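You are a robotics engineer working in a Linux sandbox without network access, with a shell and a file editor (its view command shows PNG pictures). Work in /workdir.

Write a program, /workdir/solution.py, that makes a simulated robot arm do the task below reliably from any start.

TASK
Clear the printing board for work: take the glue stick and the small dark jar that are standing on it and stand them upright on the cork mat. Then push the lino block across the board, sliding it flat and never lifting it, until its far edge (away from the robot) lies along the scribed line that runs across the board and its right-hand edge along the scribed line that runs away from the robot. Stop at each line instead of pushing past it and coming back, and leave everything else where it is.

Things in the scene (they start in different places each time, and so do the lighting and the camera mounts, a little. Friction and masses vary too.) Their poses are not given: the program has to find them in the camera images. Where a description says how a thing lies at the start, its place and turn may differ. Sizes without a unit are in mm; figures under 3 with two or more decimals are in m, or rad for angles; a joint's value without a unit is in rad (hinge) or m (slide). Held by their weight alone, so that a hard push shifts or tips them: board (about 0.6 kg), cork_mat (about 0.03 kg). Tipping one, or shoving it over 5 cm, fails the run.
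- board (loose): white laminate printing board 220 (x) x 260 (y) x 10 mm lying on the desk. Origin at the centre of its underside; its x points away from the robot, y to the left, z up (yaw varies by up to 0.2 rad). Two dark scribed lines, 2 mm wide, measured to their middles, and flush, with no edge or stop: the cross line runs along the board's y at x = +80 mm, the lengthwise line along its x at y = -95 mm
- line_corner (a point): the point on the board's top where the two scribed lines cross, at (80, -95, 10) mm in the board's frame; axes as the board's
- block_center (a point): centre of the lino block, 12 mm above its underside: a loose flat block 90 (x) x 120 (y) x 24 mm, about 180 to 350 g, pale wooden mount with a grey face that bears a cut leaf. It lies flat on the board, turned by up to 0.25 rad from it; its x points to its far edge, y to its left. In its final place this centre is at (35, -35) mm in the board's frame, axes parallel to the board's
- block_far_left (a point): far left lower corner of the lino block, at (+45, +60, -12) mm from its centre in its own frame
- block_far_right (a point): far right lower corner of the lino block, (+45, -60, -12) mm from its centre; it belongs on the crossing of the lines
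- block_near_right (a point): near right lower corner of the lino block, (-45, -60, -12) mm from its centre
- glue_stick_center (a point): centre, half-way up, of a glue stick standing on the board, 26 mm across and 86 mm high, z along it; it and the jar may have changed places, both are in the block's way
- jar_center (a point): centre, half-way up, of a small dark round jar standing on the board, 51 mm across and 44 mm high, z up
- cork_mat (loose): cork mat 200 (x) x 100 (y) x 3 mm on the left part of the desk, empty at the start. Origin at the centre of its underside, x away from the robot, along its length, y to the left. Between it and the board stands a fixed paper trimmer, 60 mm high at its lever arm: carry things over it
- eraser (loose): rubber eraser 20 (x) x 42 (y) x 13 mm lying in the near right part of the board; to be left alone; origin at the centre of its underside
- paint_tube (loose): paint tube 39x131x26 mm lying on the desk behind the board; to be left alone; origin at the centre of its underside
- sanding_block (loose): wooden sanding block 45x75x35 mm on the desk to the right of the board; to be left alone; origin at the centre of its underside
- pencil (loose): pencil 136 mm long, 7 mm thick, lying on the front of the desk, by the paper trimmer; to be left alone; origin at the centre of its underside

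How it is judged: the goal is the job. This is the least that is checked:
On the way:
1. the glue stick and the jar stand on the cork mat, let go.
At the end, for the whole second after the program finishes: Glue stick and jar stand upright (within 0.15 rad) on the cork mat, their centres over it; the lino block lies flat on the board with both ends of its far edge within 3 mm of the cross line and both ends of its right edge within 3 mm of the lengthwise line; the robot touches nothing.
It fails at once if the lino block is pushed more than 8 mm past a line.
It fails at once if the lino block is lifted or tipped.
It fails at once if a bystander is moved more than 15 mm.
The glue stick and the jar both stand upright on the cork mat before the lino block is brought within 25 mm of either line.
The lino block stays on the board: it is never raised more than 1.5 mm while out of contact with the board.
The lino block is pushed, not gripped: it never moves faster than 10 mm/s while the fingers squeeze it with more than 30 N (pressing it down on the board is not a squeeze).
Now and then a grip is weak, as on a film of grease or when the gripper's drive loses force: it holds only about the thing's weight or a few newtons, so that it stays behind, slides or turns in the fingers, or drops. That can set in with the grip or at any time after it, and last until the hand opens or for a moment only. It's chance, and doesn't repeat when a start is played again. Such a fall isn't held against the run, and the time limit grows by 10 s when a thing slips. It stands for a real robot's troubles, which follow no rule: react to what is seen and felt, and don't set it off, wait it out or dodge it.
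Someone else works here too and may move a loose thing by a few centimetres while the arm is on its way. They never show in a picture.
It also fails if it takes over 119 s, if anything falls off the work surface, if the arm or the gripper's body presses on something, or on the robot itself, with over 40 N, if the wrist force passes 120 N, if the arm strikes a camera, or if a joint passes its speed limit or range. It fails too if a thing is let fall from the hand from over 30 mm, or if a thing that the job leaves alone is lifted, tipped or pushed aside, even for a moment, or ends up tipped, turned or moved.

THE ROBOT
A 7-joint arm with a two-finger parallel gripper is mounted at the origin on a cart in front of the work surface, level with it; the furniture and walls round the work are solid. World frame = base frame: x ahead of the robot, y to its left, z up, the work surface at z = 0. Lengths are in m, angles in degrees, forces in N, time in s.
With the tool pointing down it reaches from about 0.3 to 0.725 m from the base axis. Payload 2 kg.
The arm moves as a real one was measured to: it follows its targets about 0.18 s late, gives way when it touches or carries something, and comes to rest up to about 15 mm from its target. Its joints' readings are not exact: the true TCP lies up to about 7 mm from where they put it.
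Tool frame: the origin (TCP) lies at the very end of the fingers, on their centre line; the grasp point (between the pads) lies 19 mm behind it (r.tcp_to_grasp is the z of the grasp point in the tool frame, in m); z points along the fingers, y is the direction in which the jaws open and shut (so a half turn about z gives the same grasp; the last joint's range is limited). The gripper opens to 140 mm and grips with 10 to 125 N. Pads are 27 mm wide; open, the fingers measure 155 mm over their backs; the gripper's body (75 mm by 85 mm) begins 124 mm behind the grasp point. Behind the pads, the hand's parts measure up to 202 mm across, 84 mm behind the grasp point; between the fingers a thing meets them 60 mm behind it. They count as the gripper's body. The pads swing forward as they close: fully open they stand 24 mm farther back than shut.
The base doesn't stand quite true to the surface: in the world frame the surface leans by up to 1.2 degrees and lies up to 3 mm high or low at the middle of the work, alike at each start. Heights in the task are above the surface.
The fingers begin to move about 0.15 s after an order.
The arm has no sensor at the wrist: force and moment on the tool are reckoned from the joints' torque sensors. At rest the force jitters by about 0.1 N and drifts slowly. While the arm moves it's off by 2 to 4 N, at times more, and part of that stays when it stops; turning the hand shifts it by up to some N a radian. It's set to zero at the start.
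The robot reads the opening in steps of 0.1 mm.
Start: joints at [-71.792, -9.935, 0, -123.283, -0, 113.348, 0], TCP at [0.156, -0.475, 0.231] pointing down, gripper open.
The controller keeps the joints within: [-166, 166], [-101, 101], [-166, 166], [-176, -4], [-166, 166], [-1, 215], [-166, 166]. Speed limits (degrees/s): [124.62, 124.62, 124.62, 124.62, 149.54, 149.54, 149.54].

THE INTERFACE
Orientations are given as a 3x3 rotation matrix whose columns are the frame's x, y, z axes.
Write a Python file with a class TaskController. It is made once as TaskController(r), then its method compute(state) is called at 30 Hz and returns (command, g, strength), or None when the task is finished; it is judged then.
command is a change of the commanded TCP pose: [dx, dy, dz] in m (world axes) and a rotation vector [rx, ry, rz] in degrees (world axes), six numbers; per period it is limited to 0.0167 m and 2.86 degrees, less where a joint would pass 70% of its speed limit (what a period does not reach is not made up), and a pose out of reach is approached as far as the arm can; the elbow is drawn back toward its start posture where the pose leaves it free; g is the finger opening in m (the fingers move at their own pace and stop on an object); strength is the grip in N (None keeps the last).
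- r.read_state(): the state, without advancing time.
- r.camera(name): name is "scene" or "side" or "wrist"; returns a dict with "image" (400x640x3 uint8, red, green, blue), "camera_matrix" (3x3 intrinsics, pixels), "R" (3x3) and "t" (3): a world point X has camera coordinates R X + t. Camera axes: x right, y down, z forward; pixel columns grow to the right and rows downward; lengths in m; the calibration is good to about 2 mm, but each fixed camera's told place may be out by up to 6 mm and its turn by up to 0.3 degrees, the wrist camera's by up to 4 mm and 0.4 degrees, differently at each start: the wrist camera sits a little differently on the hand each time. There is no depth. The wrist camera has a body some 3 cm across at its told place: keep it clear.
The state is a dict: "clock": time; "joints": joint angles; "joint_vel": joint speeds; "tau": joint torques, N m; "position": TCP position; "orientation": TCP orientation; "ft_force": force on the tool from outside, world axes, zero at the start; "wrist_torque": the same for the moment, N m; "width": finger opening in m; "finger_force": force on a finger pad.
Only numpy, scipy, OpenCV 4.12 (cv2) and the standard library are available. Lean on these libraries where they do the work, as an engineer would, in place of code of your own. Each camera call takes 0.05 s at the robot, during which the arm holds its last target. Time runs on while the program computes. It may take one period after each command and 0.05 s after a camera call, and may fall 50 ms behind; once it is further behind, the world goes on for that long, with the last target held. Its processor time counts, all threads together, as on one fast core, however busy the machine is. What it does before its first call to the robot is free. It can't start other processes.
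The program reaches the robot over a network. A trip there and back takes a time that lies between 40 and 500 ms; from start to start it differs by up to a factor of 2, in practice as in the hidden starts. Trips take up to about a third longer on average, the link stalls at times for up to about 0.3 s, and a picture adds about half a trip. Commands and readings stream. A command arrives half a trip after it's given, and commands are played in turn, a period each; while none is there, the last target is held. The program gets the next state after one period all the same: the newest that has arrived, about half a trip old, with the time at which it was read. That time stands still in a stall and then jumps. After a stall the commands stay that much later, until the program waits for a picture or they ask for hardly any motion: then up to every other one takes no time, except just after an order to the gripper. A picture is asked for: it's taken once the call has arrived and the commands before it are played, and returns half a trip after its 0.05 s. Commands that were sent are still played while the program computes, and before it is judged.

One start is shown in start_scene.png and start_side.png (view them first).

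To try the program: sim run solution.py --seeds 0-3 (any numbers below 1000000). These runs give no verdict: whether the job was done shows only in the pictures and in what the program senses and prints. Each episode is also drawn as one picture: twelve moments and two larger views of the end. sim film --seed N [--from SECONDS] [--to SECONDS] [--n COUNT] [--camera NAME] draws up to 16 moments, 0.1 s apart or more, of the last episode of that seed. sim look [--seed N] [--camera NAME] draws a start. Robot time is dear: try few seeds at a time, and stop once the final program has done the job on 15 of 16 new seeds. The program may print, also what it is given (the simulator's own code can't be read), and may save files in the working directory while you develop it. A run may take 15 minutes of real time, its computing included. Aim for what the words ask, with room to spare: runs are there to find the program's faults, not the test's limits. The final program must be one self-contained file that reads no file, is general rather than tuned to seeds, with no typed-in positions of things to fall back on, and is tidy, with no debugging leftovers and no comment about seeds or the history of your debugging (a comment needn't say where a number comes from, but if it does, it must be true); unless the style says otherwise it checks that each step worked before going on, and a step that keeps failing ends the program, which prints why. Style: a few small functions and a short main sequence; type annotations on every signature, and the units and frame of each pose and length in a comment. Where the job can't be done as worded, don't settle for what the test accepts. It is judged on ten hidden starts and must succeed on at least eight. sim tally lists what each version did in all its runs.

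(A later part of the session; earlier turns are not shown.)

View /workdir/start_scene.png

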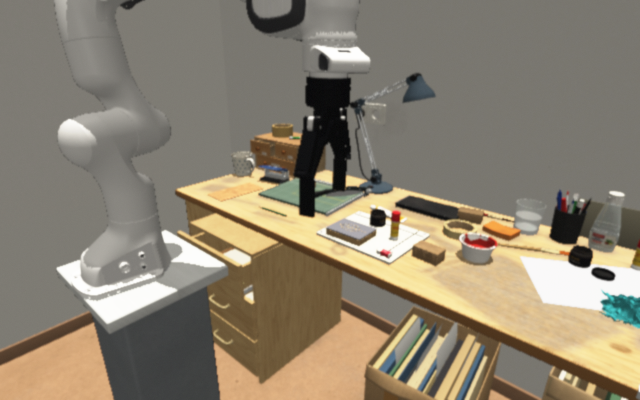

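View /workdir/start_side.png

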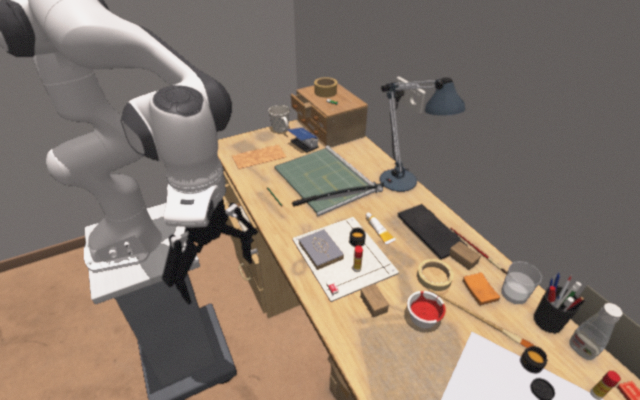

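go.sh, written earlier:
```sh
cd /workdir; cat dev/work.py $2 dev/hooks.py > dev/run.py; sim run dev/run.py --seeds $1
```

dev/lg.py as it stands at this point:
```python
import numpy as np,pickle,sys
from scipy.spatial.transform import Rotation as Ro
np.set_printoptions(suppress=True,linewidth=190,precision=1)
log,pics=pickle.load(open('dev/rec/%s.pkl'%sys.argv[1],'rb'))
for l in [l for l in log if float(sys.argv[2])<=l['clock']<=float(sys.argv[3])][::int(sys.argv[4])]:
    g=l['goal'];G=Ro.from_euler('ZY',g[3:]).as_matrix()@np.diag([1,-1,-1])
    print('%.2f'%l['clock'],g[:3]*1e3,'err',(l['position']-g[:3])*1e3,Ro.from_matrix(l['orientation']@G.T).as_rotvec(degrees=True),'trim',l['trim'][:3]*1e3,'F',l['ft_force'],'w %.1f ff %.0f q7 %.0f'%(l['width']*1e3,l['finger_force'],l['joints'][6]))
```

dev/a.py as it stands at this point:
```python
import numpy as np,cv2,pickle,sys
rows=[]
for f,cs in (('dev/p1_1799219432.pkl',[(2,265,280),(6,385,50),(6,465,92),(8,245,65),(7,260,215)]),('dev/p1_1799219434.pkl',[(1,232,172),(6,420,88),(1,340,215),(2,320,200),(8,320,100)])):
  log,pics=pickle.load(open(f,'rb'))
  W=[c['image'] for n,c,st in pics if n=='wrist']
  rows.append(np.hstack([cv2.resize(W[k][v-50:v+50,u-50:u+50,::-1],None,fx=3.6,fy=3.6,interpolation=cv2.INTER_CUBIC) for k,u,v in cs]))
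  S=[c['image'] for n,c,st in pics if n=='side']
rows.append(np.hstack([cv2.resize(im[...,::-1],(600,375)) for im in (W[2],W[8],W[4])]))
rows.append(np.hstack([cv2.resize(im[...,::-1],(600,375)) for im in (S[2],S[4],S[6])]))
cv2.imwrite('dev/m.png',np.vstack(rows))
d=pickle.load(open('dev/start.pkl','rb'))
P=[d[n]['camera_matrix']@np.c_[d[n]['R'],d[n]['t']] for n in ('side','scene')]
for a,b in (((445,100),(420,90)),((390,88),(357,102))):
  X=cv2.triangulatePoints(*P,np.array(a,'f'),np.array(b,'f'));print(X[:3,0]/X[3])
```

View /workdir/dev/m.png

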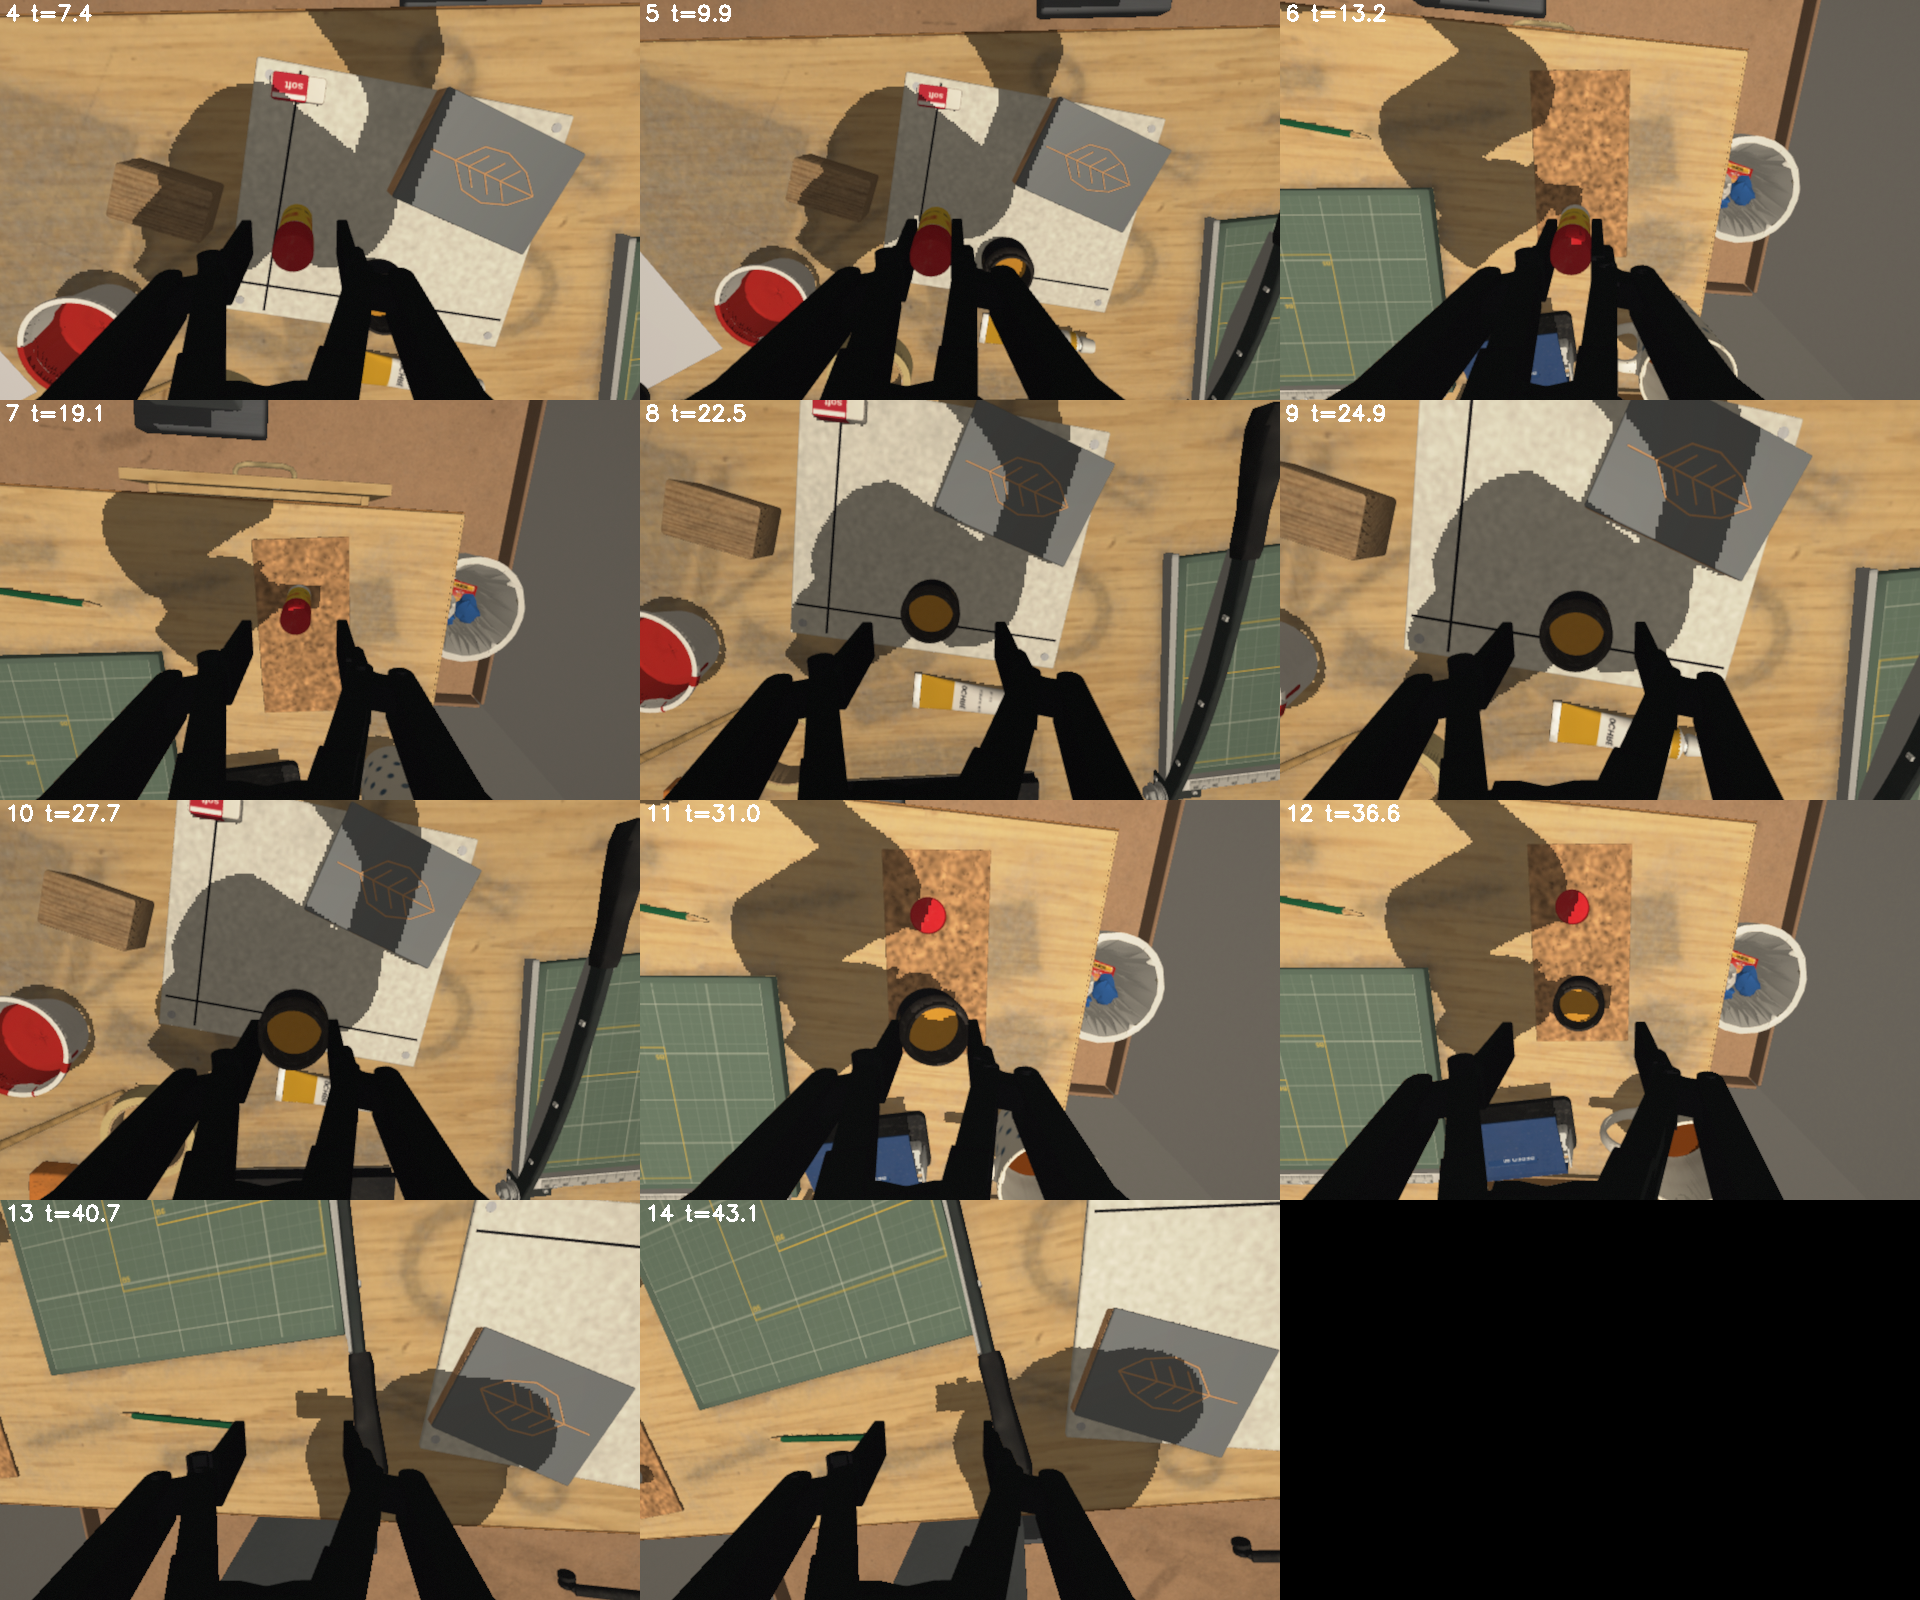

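```bash
cd /workdir; python3 dev/lg.py 2199197 28.4 31 2 | cut -c1-170; cat > dev/a.py <<'E'
import numpy as np,cv2,pickle
np.set_printoptions(suppress=True,precision=1)
log,pics=pickle.load(open('dev/p1_1799219432.pkl','rb'))
W=[c for n,c,st in pics if n=='wrist']
def tri(obs):
    A=[]
    for c,(u,v) in obs:
        P=c['camera_matrix']@np.c_[c['R'],c['t']];A+=[u*P[2]-P[0],v*P[2]-P[1]]
    X=np.linalg.svd(np.array(A))[2][-1];return X[:3]/X[3]*1e3
print('tip',tri([(W[1],(472,103)),(W[6],(134,177)),(W[7],(176,132))]))
print('handle end',tri([(W[1],(470,189)),(W[6],(117,63)),(W[7],(288,118))]))
E
python3 dev/a.py
```

```text
28.41 [ 593.2 -375.9  103.2] err [ 0.5 -2.2 -4.3] [-0.2 -0.6  0. ] trim [-4.3 -1.9 -1.7] F [-4.5 -1.3 -1.8] w 47.0 ff 40 q7 -35
28.42 [ 592.9 -370.7  103.2] err [ 0.8 -7.3 -4.3] [-0.2 -0.6  0. ] trim [-4.3 -1.9 -1.7] F [-4.8 -1.1 -1.6] w 47.0 ff 40 q7 -35
28.42 [ 592.3 -361.3  103.2] err [  1.4 -16.8  -4.3] [-0.2 -0.6 -0.1] trim [-4.3 -1.9 -1.7] F [-4.8 -1.1 -1.6] w 47.0 ff 40 q7 -35
28.42 [ 591.4 -347.   103.2] err [  2.3 -31.1  -4.3] [-0.2 -0.6 -0.2] trim [-4.3 -1.9 -1.7] F [-4.8 -1.1 -1.6] w 47.0 ff 40 q7 -35
28.42 [ 590.2 -328.   103.2] err [  3.5 -50.1  -4.3] [-0.2 -0.6 -0.3] trim [-4.4 -2.  -1.8] F [-4.8 -1.1 -1.6] w 47.0 ff 40 q7 -35
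28.74 [ 588.8 -305.3  103.2] err [  4.8 -72.6  -4.4] [-0.2 -0.6 -0.5] trim [-4.4 -2.  -1.8] F [-4.2 -0.9 -1.9] w 47.0 ff 40 q7 -35
28.80 [ 587.2 -280.3  103.2] err [  6.4 -97.5  -4.4] [-0.2 -0.6 -0.7] trim [-4.4 -2.  -1.8] F [-4.  -0.7 -1.8] w 47.0 ff 40 q7 -35
28.86 [ 585.6 -254.3  103.2] err [   8.  -123.5   -4.4] [-0.2 -0.6 -0.9] trim [-4.4 -2.1 -1.8] F [-4.2 -0.5 -1.8] w 47.0 ff 40 q7 -35
28.94 [ 584.  -228.1  103.2] err [   9.6 -149.5   -4.4] [-0.2 -0.6 -1.1] trim [-4.4 -2.1 -1.9] F [-4.1 -1.2 -1.3] w 47.0 ff 40 q7 -35
29.01 [ 582.3 -202.   103.2] err [  11.6 -175.    -4.5] [-0.2 -0.6 -1.4] trim [-4.4 -2.2 -1.9] F [-4.6 -1.4 -1.3] w 47.0 ff 40 q7 -35
29.07 [ 580.7 -175.8  103.2] err [  14.2 -199.3   -4.6] [-0.1 -0.6 -1.6] trim [-4.5 -2.4 -1.9] F [-4.2 -2.5 -1.7] w 47.0 ff 40 q7 -34
29.14 [ 579.1 -149.7  103.2] err [  17.1 -221.2   -5.1] [ 0.  -0.5 -1.8] trim [-4.7 -2.4 -1.6] F [-4.8 -4.6 -1.2] w 47.0 ff 40 q7 -34
29.20 [ 577.4 -123.5  103.2] err [  19.2 -240.3   -6. ] [ 0.3 -0.4 -2. ] trim [-4.9 -2.4 -1.2] F [-4.8 -4.2 -1.7] w 47.0 ff 40 q7 -33
29.27 [575.8 -97.4 103.2] err [  21.1 -251.9   -7.3] [ 0.6 -0.1 -2.1] trim [-5.2 -2.3 -0.8] F [-4.3 -3.  -2.8] w 47.0 ff 40 q7 -32
29.33 [574.1 -71.2 103.2] err [  23.6 -262.5   -7.8] [ 0.8  0.1 -2.2] trim [-4.7 -2.1 -0.7] F [-4.7 -3.9 -0.5] w 47.0 ff 40 q7 -31
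29.41 [572.5 -45.1 103.2] err [  27.  -263.4   -8. ] [ 1.   0.3 -2.1] trim [-4.2 -1.9 -0.7] F [-3.7 -4.1 -3.3] w 47.0 ff 40 q7 -30
29.48 [570.9 -18.9 103.2] err [  30.  -263.2   -7.5] [ 1.1  0.4 -2. ] trim [-3.8 -1.7 -0.6] F [-3.8 -3.6 -2. ] w 47.0 ff 40 q7 -28
29.53 [569.2   7.2 103.2] err [  32.2 -264.3   -6.9] [ 1.2  0.5 -1.9] trim [-3.5 -1.5 -0.5] F [-6.4 -0.5 -2.6] w 47.0 ff 40 q7 -26
29.60 [567.6  33.4 103.2] err [  33.5 -261.    -6.1] [ 1.2  0.6 -1.8] trim [-3.1 -1.4 -0.5] F [-4.4 -3.7 -3.6] w 47.0 ff 40 q7 -24
29.68 [565.9  59.5 103.2] err [  33.4 -254.9   -5.3] [ 1.2  0.8 -1.6] trim [-2.8 -1.2 -0.4] F [ -0.6 -35.8  -8.8] w 46.8 ff 88 q7 -21
29.73 [564.3  85.7 103.2] err [  35.7 -281.    -2.2] [-1.2  0.3 -1.2] trim [-2.5 -1.1 -0.4] F [ -1.9 -17.9   4.1] w 46.7 ff 47 q7 -19
29.81 [562.7 111.8 103.2] err [  36.6 -300.7    1.6] [-3.3 -0.5 -1.3] trim [-2.3 -1.  -0.4] F [ -1.7 -30.3  -5.6] w 46.7 ff 45 q7 -17
29.88 [561.  138.  103.2] err [  38.  -325.7    3.8] [-4.9 -1.1 -1.4] trim [-2.1 -0.9 -0.3] F [ -2.2 -36.8  -4.7] w 46.8 ff 45 q7 -15
29.93 [559.4 164.1 103.2] err [  39.7 -350.7    5.3] [-6.3 -1.6 -1.6] trim [-1.9 -0.8 -0.3] F [ -2.  -45.4  -4.4] w 46.8 ff 45 q7 -13
30.01 [557.8 190.3 103.2] err [  41.5 -374.9    7.8] [-7.9 -2.  -1.7] trim [-1.7 -0.7 -0.3] F [ -1.8 -53.4  -0.8] w 46.8 ff 45 q7 -11
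30.07 [556.1 216.4 103.2] err [  43.3 -397.7   12.3] [-9.3 -2.2 -1.8] trim [-1.5 -0.7 -0.2] F [ -3.7 -60.1   4.3] w 46.8 ff 48 q7 -9
30.14 [554.5 242.  103.2] err [  48.  -418.2   20. ] [-11.1  -2.8  -1.6] trim [-1.4 -0.6 -0.2] F [ -2.7 -57.9  11.7] w 46.8 ff 51 q7 -7
30.15 [553.  266.1 103.2] err [  50.1 -441.3   21.2] [-11.3  -2.9  -1.7] trim [-1.2 -0.5 -0.2] F [ -3.9 -57.7  10.8] w 46.8 ff 51 q7 -7
30.15 [551.7 287.1 103.2] err [  51.4 -462.3   21.2] [-11.3  -2.9  -1.9] trim [-1.1 -0.5 -0.2] F [ -3.9 -57.7  10.8] w 46.8 ff 51 q7 -7
30.34 [550.6 303.8 103.2] err [  52.5 -300.4   15.2] [-3.4 -2.7 -1.2] trim [-1.  -0.4 -0.2] F [-1.8  2.6 -2.8] w 46.8 ff 50 q7 1
30.40 [549.9 315.6 103.2] err [  41.2 -245.6    7.8] [-1.4 -1.7 -0.3] trim [-0.9 -0.4 -0.1] F [-3.5  3.3 -1.6] w 46.8 ff 50 q7 5
30.47 [549.5 322.8 103.2] err [  27.2 -196.9    2.2] [-0.5 -0.9  0.6] trim [-0.8 -0.4 -0.1] F [-4.2  4.  -2.1] w 46.8 ff 50 q7 9
30.53 [549.2 326.2 103.2] err [  16.  -163.    -0.8] [-0.3 -0.5  1. ] trim [-0.7 -0.3 -0.1] F [-7.2  1.3 -2.1] w 46.8 ff 50 q7 12
30.60 [549.2 327.4 103.2] err [   7.7 -139.1   -2.1] [-0.2 -0.3  1. ] trim [-0.7 -0.3 -0.1] F [-4.4  1.1 -1.3] w 46.8 ff 50 q7 14
30.68 [549.2 327.5 103.2] err [   1.6 -118.1   -2.4] [-0.  -0.3  0.8] trim [-0.6 -0.3 -0.1] F [-5.9 -1.5 -0.9] w 46.8 ff 50 q7 17
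30.74 [549.2 327.5 103.2] err [  -1.4 -100.1   -1.7] [ 0.1 -0.3  0.6] trim [-0.5 -0.2 -0.1] F [-7.  -1.4 -1.6] w 46.8 ff 50 q7 18
30.81 [549.2 327.5 103.2] err [ -3.4 -80.6  -0.6] [ 0.4 -0.2  0.5] trim [-0.5 -0.2 -0.1] F [-4.3 -2.2 -0.8] w 46.8 ff 50 q7 20
30.88 [549.2 327.5 103.2] err [ -5.2 -59.9   0.4] [ 0.7 -0.2  0.5] trim [-0.4 -0.2 -0.1] F [-6.2 -3.6 -0.2] w 46.8 ff 50 q7 22
30.93 [549.2 327.5 103.2] err [ -6.7 -42.5   0.8] [ 0.9 -0.1  0.6] trim [-0.4 -0.2 -0.1] F [-6.3  0.1 -2.2] w 46.8 ff 50 q7 23
tip [ 459.6 -178.2  116.7]
handle end [ 541.5 -169.6  107. ]
```

```bash
cd /workdir; cat > dev/sv.py <<'E'

def job(arm):
    desk = first_look(arm.robot)
    print(dev_pose(desk.board),dev_pose(desk.mat))
    yield from survey_board(arm, desk, (GLUE, JAR))
    yield from arm.move(arm.goal[:3]+[0,.2,0])
    yield from arm.look()
E
bash dev/go.sh 2-11 dev/sv.py | grep -v -e peaks -e printed -e drawn -e Done | sed 's/np.float64//g;s/array//g'
```

```text
seed 2: ran (6.22 s, 0.18 s of it while the program computed)
    [ 528.  -312.     0.     0.     0.   -11.5] [494.  354.    0.    0.    0.  -11.5]
       board [ 532.2 -313.1    4.6   -0.2    0.1   -8.4] 0.52 block [-56.8  38.7  10.1   0.    0.  -10. ] 0.63
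       find glue stick [(([ 424.8, -390.5,   14.6]), (0.23)), (([ 530.3, -403.3,   14.6]), (1.0))]
       find jar [(([ 529.9, -390.4,   14.6]), (0.12)), (([ 586.4, -308.9,   14.6]), (0.81)), (([ 661.5, -333.3,   14.6]), (0.2))]
    rec /workdir/dev/rec/2201170.pkl 4.5
seed 3: ran (6.77 s, 0.18 s of it while the program computed)
    [ 552. -336.    0.    0.    0.    0.] [506.  306.    0.    0.    0.  -11.5]
       board [ 549.3 -341.8    5.6   -0.7   -1.3    3.1] 0.91 block [-49.2  40.7  11.7   0.   -0.    0.4] 0.62
       find glue stick [(([ 465.2, -437.3,   15.6]), (0.21)), (([ 599.5, -314.6,   15.6]), (1.0))]
       find jar [(([ 538.7, -418.1,   15.6]), (0.92)), (([ 582.5, -317.4,   15.6]), (0.08)), (([ 680.4, -321.2,   15.6]), (0.2))]
    rec /workdir/dev/rec/2201171.pkl 4.8833
seed 4: ran (6.85 s, 0.15 s of it while the program computed)
    [ 560.  -336.     0.     0.     0.   -11.5] [500.  294.    0.    0.    0.  -11.5]
       board [ 564.4 -341.5    0.9   -0.    -1.6   -8.2] 0.94 block [-46.7  51.3  11.3  -0.    0.   -0.7] 0.99
       find glue stick [(([ 461.4, -412.3,   10.9]), (0.23)), (([ 620.2, -316.8,   10.9]), (1.0))]
       find jar [(([ 567.3, -412. ,   10.9]), (1.0)), (([ 697.9, -342.7,   10.9]), (0.23))]
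    rec /workdir/dev/rec/2201190.pkl 4.8417
seed 5: ran (6.77 s, 0.15 s of it while the program computed)
    [ 552.  -328.     0.     0.     0.    -5.7] [476.  282.    0.    0.    0.   -5.7]
       board [ 553.4 -328.3    3.4   -0.3    0.1   -3.9] 0.49 block [-60.4  46.7  10.1   0.    0.   -7.4] 0.89
       find glue stick [(([ 451.5, -419.6,   13.4]), (0.26)), (([ 535.2, -421.3,   13.4]), (1.0))]
       find jar [(([ 534.8, -415. ,   13.4]), (0.12)), (([ 607.8, -307.5,   13.4]), (0.85)), (([ 684.6, -340.6,   13.4]), (0.17))]
    rec /workdir/dev/rec/2201189.pkl 4.8667
seed 6: ran (6.76 s, 0.2 s of it while the program computed)
    [ 504. -392.    0.    0.    0.    0.] [482.  264.    0.    0.    0.   -5.7]
       board [ 503.7 -403.9    6.8   -0.4   -1.2   -1.5] 0.96 block [-49.8  41.3  11.4   0.2  -0.1  10. ] 0.99
       find glue stick [(([ 405.3, -492.8,   16.8]), (0.25)), (([ 475.9, -489. ,   16.8]), (1.0))]
       find jar [(([ 368.1, -489.5,   16.8]), (0.1)), (([ 476.4, -477.6,   16.8]), (0.12)), (([ 549.9, -365.4,   16.8]), (0.88)), (([ 636.6, -395.3,   16.8]), (0.2))]
    rec /workdir/dev/rec/2201341.pkl 4.9
seed 7: ran (6.61 s, 0.17 s of it while the program computed)
    [ 536.  -328.     0.     0.     0.    -5.7] [476.  312.    0.    0.    0.    5.7]
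       board [ 543.6 -324.5    6.3   -0.1    0.1   -4.8] 0.5 block [-49.2  29.5  10.    0.    0.   -6.5] 0.99
       find glue stick [(([ 449.1, -419. ,   16.3]), (0.19)), (([ 590.6, -329.7,   16.3]), (1.0))]
       find jar [(([ 548.3, -416.6,   16.3]), (0.82)), (([ 580.4, -318.7,   16.3]), (0.15)), (([ 674.6, -339.3,   16.3]), (0.2))]
    rec /workdir/dev/rec/2201357.pkl 4.7667
seed 8: ran (6.62 s, 0.12 s of it while the program computed)
    [ 536.  -336.     0.     0.     0.     5.7] [518. 270.   0.   0.   0.   0.]
       board [ 539.1 -334.6    4.4   -0.3   -1.3    7.6] 0.9 block [-58.3  49.7  11.6  -0.2   0.   -6.9] 0.86
       find glue stick [(([ 453.9, -429.4,   14.4]), (0.23)), (([ 584.3, -319.7,   14.4]), (1.0))]
       find jar [(([ 377.4, -325.8,   14.4]), (0.0)), (([ 533.9, -413.5,   14.4]), (0.88)), (([ 584.2, -316.1,   14.4]), (0.23)), (([ 664.5, -300.8,   14.4]), (0.13))]
    rec /workdir/dev/rec/2201373.pkl 4.825
seed 9: ran (6.31 s, 0.16 s of it while the program computed)
    [ 552.  -360.     0.     0.     0.     5.7] [494.  312.    0.    0.    0.   11.5]
       board [ 553.9 -349.4    7.4   -0.5    1.3    7.6] 0.47 block [-60.7  22.8   8.9   0.3   0.1 -12.7] 0.88
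       find glue stick [(([ 478. , -466.5,   17.4]), (0.29)), (([ 552.6, -449.6,   17.4]), (0.77))]
       find jar [(([ 596.3, -335.8,   17.4]), (1.0)), (([ 684.8, -341.4,   17.4]), (0.17))]
    rec /workdir/dev/rec/2201375.pkl 4.575
seed 10: ran (6.27 s, 0.14 s of it while the program computed)
    [ 576.  -320.     0.     0.     0.    -5.7] [512.  306.    0.    0.    0.   11.5]
       board [ 585.7 -315.6    4.6   -0.5    0.2   -6.8] 0.48 block [-54.6  32.5  10.1   0.    0.   -4.7] 0.95
       find glue stick [(([ 480. , -417.5,   14.6]), (0.25)), (([ 639.5, -319. ,   14.6]), (1.0))]
       find jar [(([ 553.3, -413.5,   14.6]), (0.88)), (([ 633.4, -320.8,   14.6]), (0.11)), (([ 714.1, -343.4,   14.6]), (0.23))]
    rec /workdir/dev/rec/2201518.pkl 4.6
seed 11: ran (6.46 s, 0.17 s of it while the program computed)
    [ 536.  -336.     0.     0.     0.   -11.5] [488.  336.    0.    0.    0.   -5.7]
       board [ 537.6 -344.3    3.2    0.1   -1.4   -9.6] 0.91 block [-45.8  52.5  11.    0.    0.    0.3] 0.55
       find glue stick [(([ 428.5, -409.8,   13.2]), (0.19)), (([ 595.1, -342.8,   13.2]), (1.0))]
       find jar [(([ 525.1, -422.6,   13.2]), (1.0)), (([ 586.5, -331.6,   13.2]), (0.08)), (([ 668.9, -360.4,   13.2]), (0.2))]
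    rec /workdir/dev/rec/2201550.pkl 4.6667
10 run
```

```bash
cd /workdir; cat > dev/a.py <<'E'
exec(open('dev/work.py').read())
import pickle
ims=[]
for f in '2201170 2201171 2201190 2201189 2201341 2201357 2201373 2201375 2201518 2201550'.split():
    log,pics=pickle.load(open('dev/rec/%s.pkl'%f,'rb'))
    c=pics[-1][1];v=View(c);im=pics[-2][1]['image'][...,::-1].copy()
    xs=np.arange(0.8,0.4,-.001);ys=np.arange(-.05,-.29,-.001)
    X,Y=np.meshgrid(xs,ys,indexing='ij');P=np.stack([X,Y,0*X+.112],-1)
    t=sample(c['image'],v.project(P))[...,::-1].copy()
    for y in (50,100,150,200): cv2.line(t,(y,0),(y,400),(255,0,0))
    ims.append(np.hstack([im[:400,100:540],t[:400,:200]]))
ims+=[ims[0]*0]*2
cv2.imwrite('dev/m.png',np.vstack([np.hstack(ims[i:i+3]) for i in range(0,len(ims),3)]))
E
python3 dev/a.py
```

View /workdir/dev/m.png

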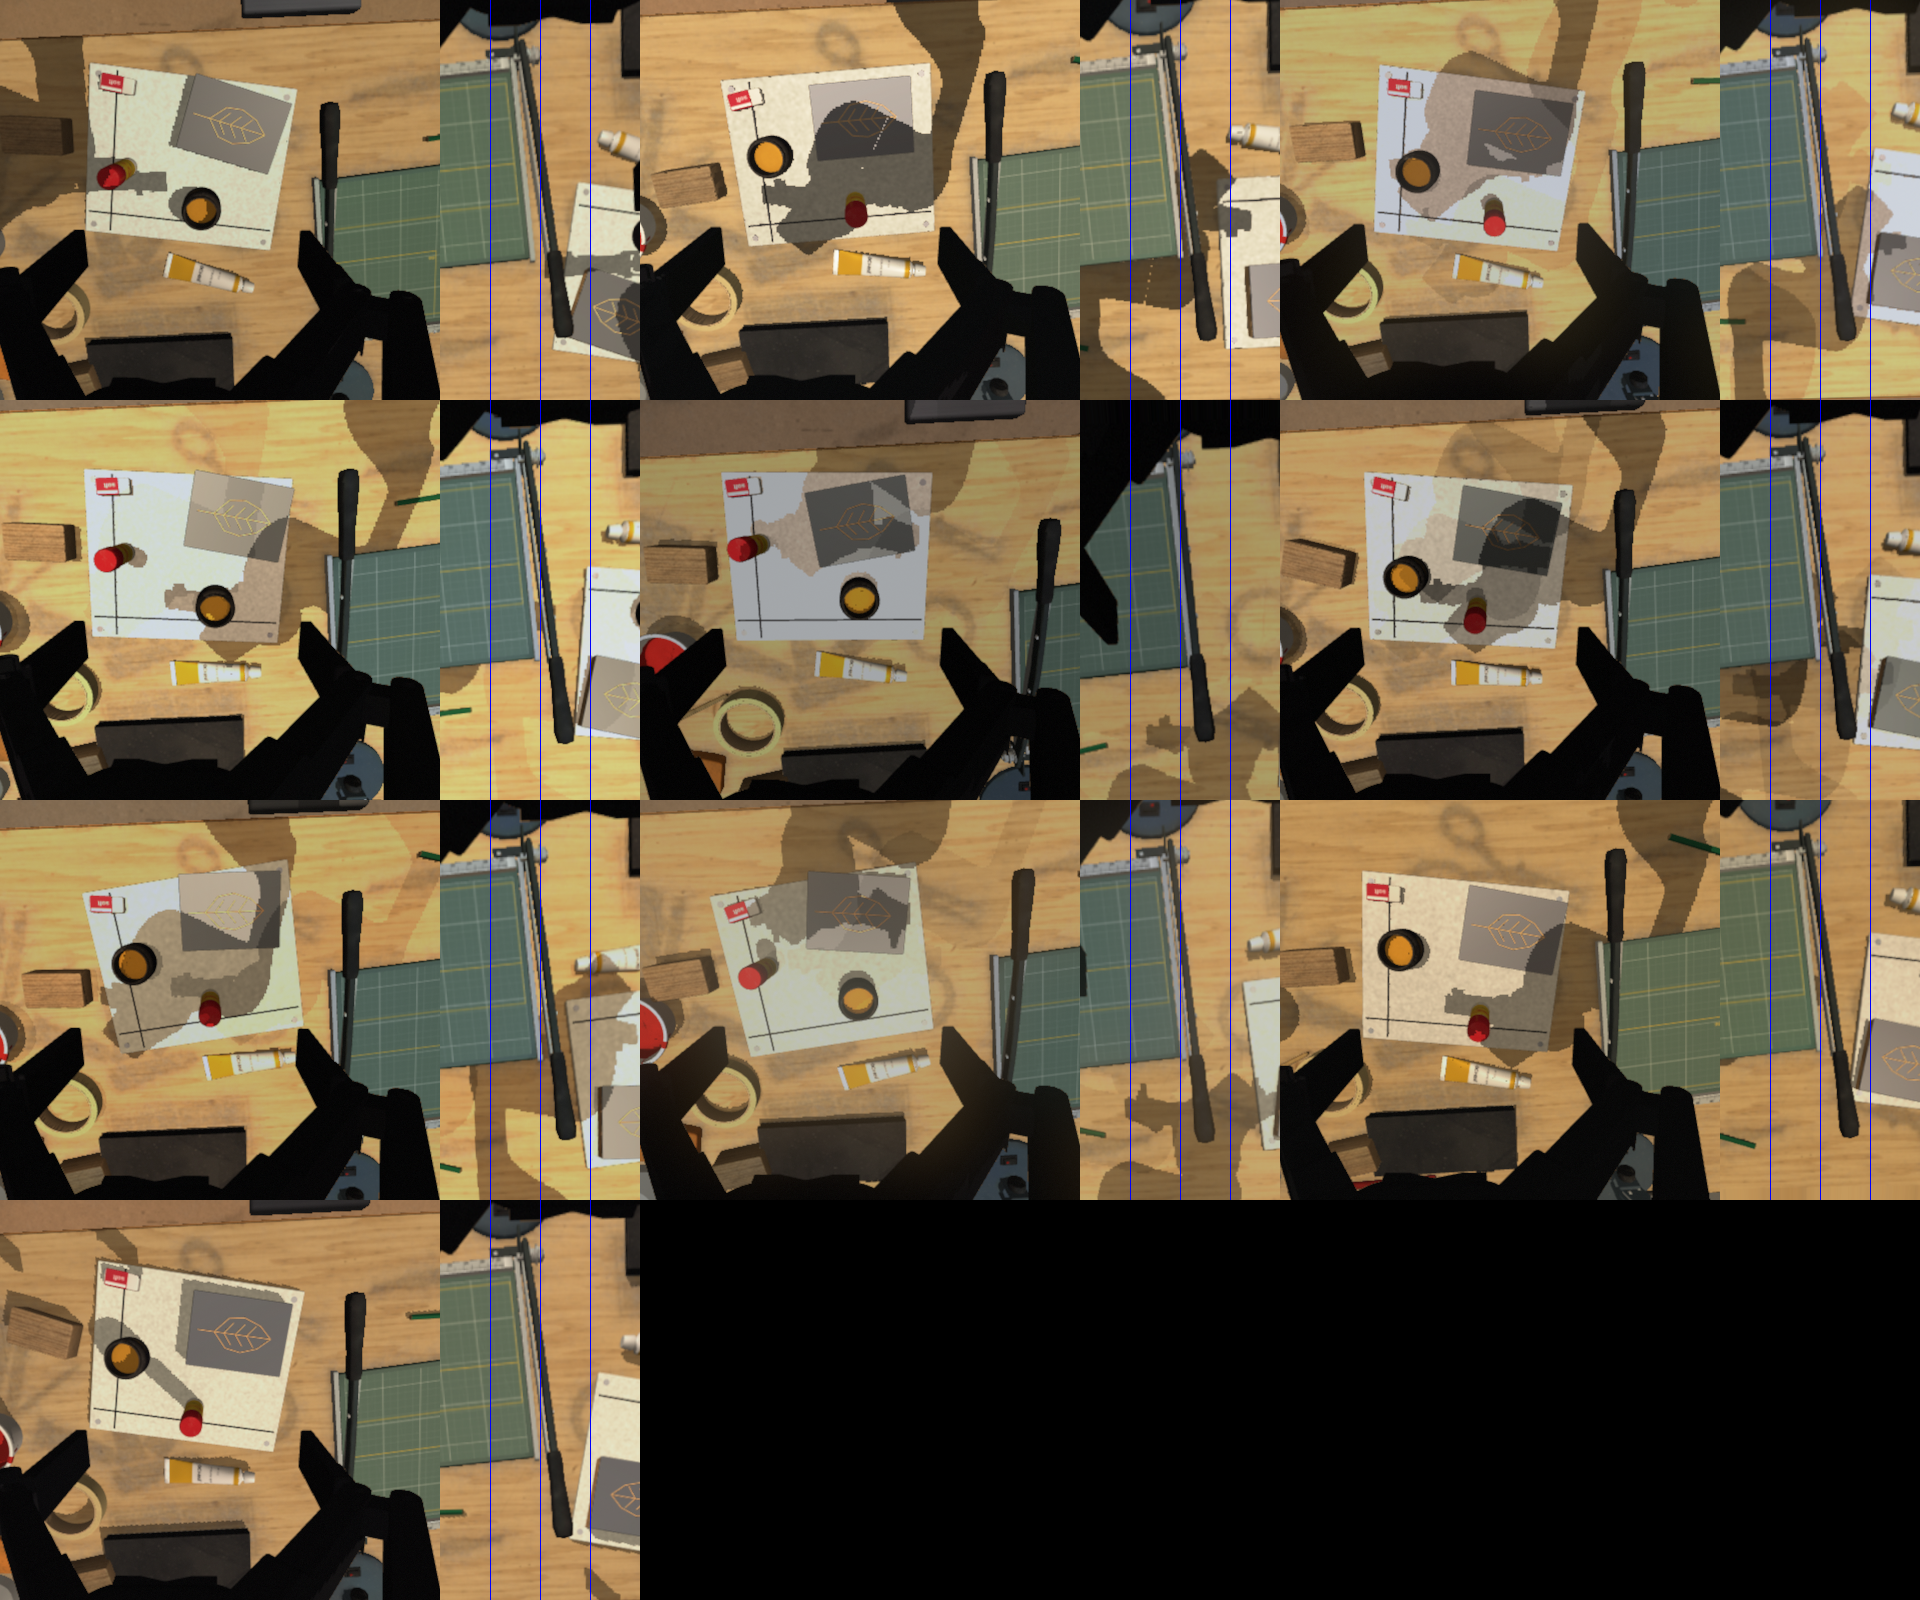

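```bash
cd /workdir; cat > dev/a.py <<'E'
exec(open('dev/work.py').read())
import pickle
np.set_printoptions(suppress=True,precision=1)
acc=[]
def add(c,b,l):
    v=View(c);b,q=locate(v,BOARD,b,FREE);L,ql=locate(v,BLOCK,b@l,SLIDING,.03,.3);L,ql=snap(v,BLOCK,L,np.array([.02,.02,.002,0,0,.1]))
    print(q,ql)
    if ql>.93:
        X,Y=np.meshgrid(np.arange(.05,-.05,-.0002),np.arange(.065,-.065,-.0002),indexing='ij')
        acc.append(sample(warmth(v.rgb),v.project(to_world(L,np.stack([X,Y,0*X+.024],-1)))))
for f,b,l in (('dev/p1_1799219432.pkl',pose_at([.534,-.369,.005],-.172),(-.052,.06)),('dev/p1_1799219434.pkl',pose_at([.536,-.335,.005],.2),(-.052,.039))):
    log,pics=pickle.load(open(f,'rb'));W=[c for n,c,st in pics if n=='wrist']
    for k in (1,2,6,8): add(W[k],b,pose_at([*l,.01]))
for f,b,l in (('2201190',(564,-341,-8),(-47,51)),('2201341',(503,-404,-1),(-50,41)),('2201357',(543,-324,-5),(-49,30))):
    log,pics=pickle.load(open('dev/rec/%s.pkl'%f,'rb'));add(pics[2][1],pose_at([b[0]/1e3,b[1]/1e3,.005],np.radians(b[2])),pose_at([l[0]/1e3,l[1]/1e3,.01]))
m=np.mean([a-np.median(a) for a in acc],0);np.save('dev/leaf.npy',m)
im=cv2.cvtColor(np.clip(m*400+60,0,255).astype('u1'),cv2.COLOR_GRAY2BGR)
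cv2.imwrite('dev/m.png',im)
E
python3 dev/a.py
```

View /workdir/dev/m.png

```text
0.882183908045977 1.0
0.8192771084337349 0.991304347826087
0.5782608695652174 0.8476190476190476
0.44349680170575695 0.9238095238095239
0.8985507246376812 0.9333333333333333
0.7435897435897436 0.9035087719298246
0.5064377682403434 0.9714285714285714
0.6816143497757847 1.0
0.9365558912386707 0.9880952380952381
0.9554896142433235 0.9770114942528736
0.9309309309309309 0.9647058823529412
```

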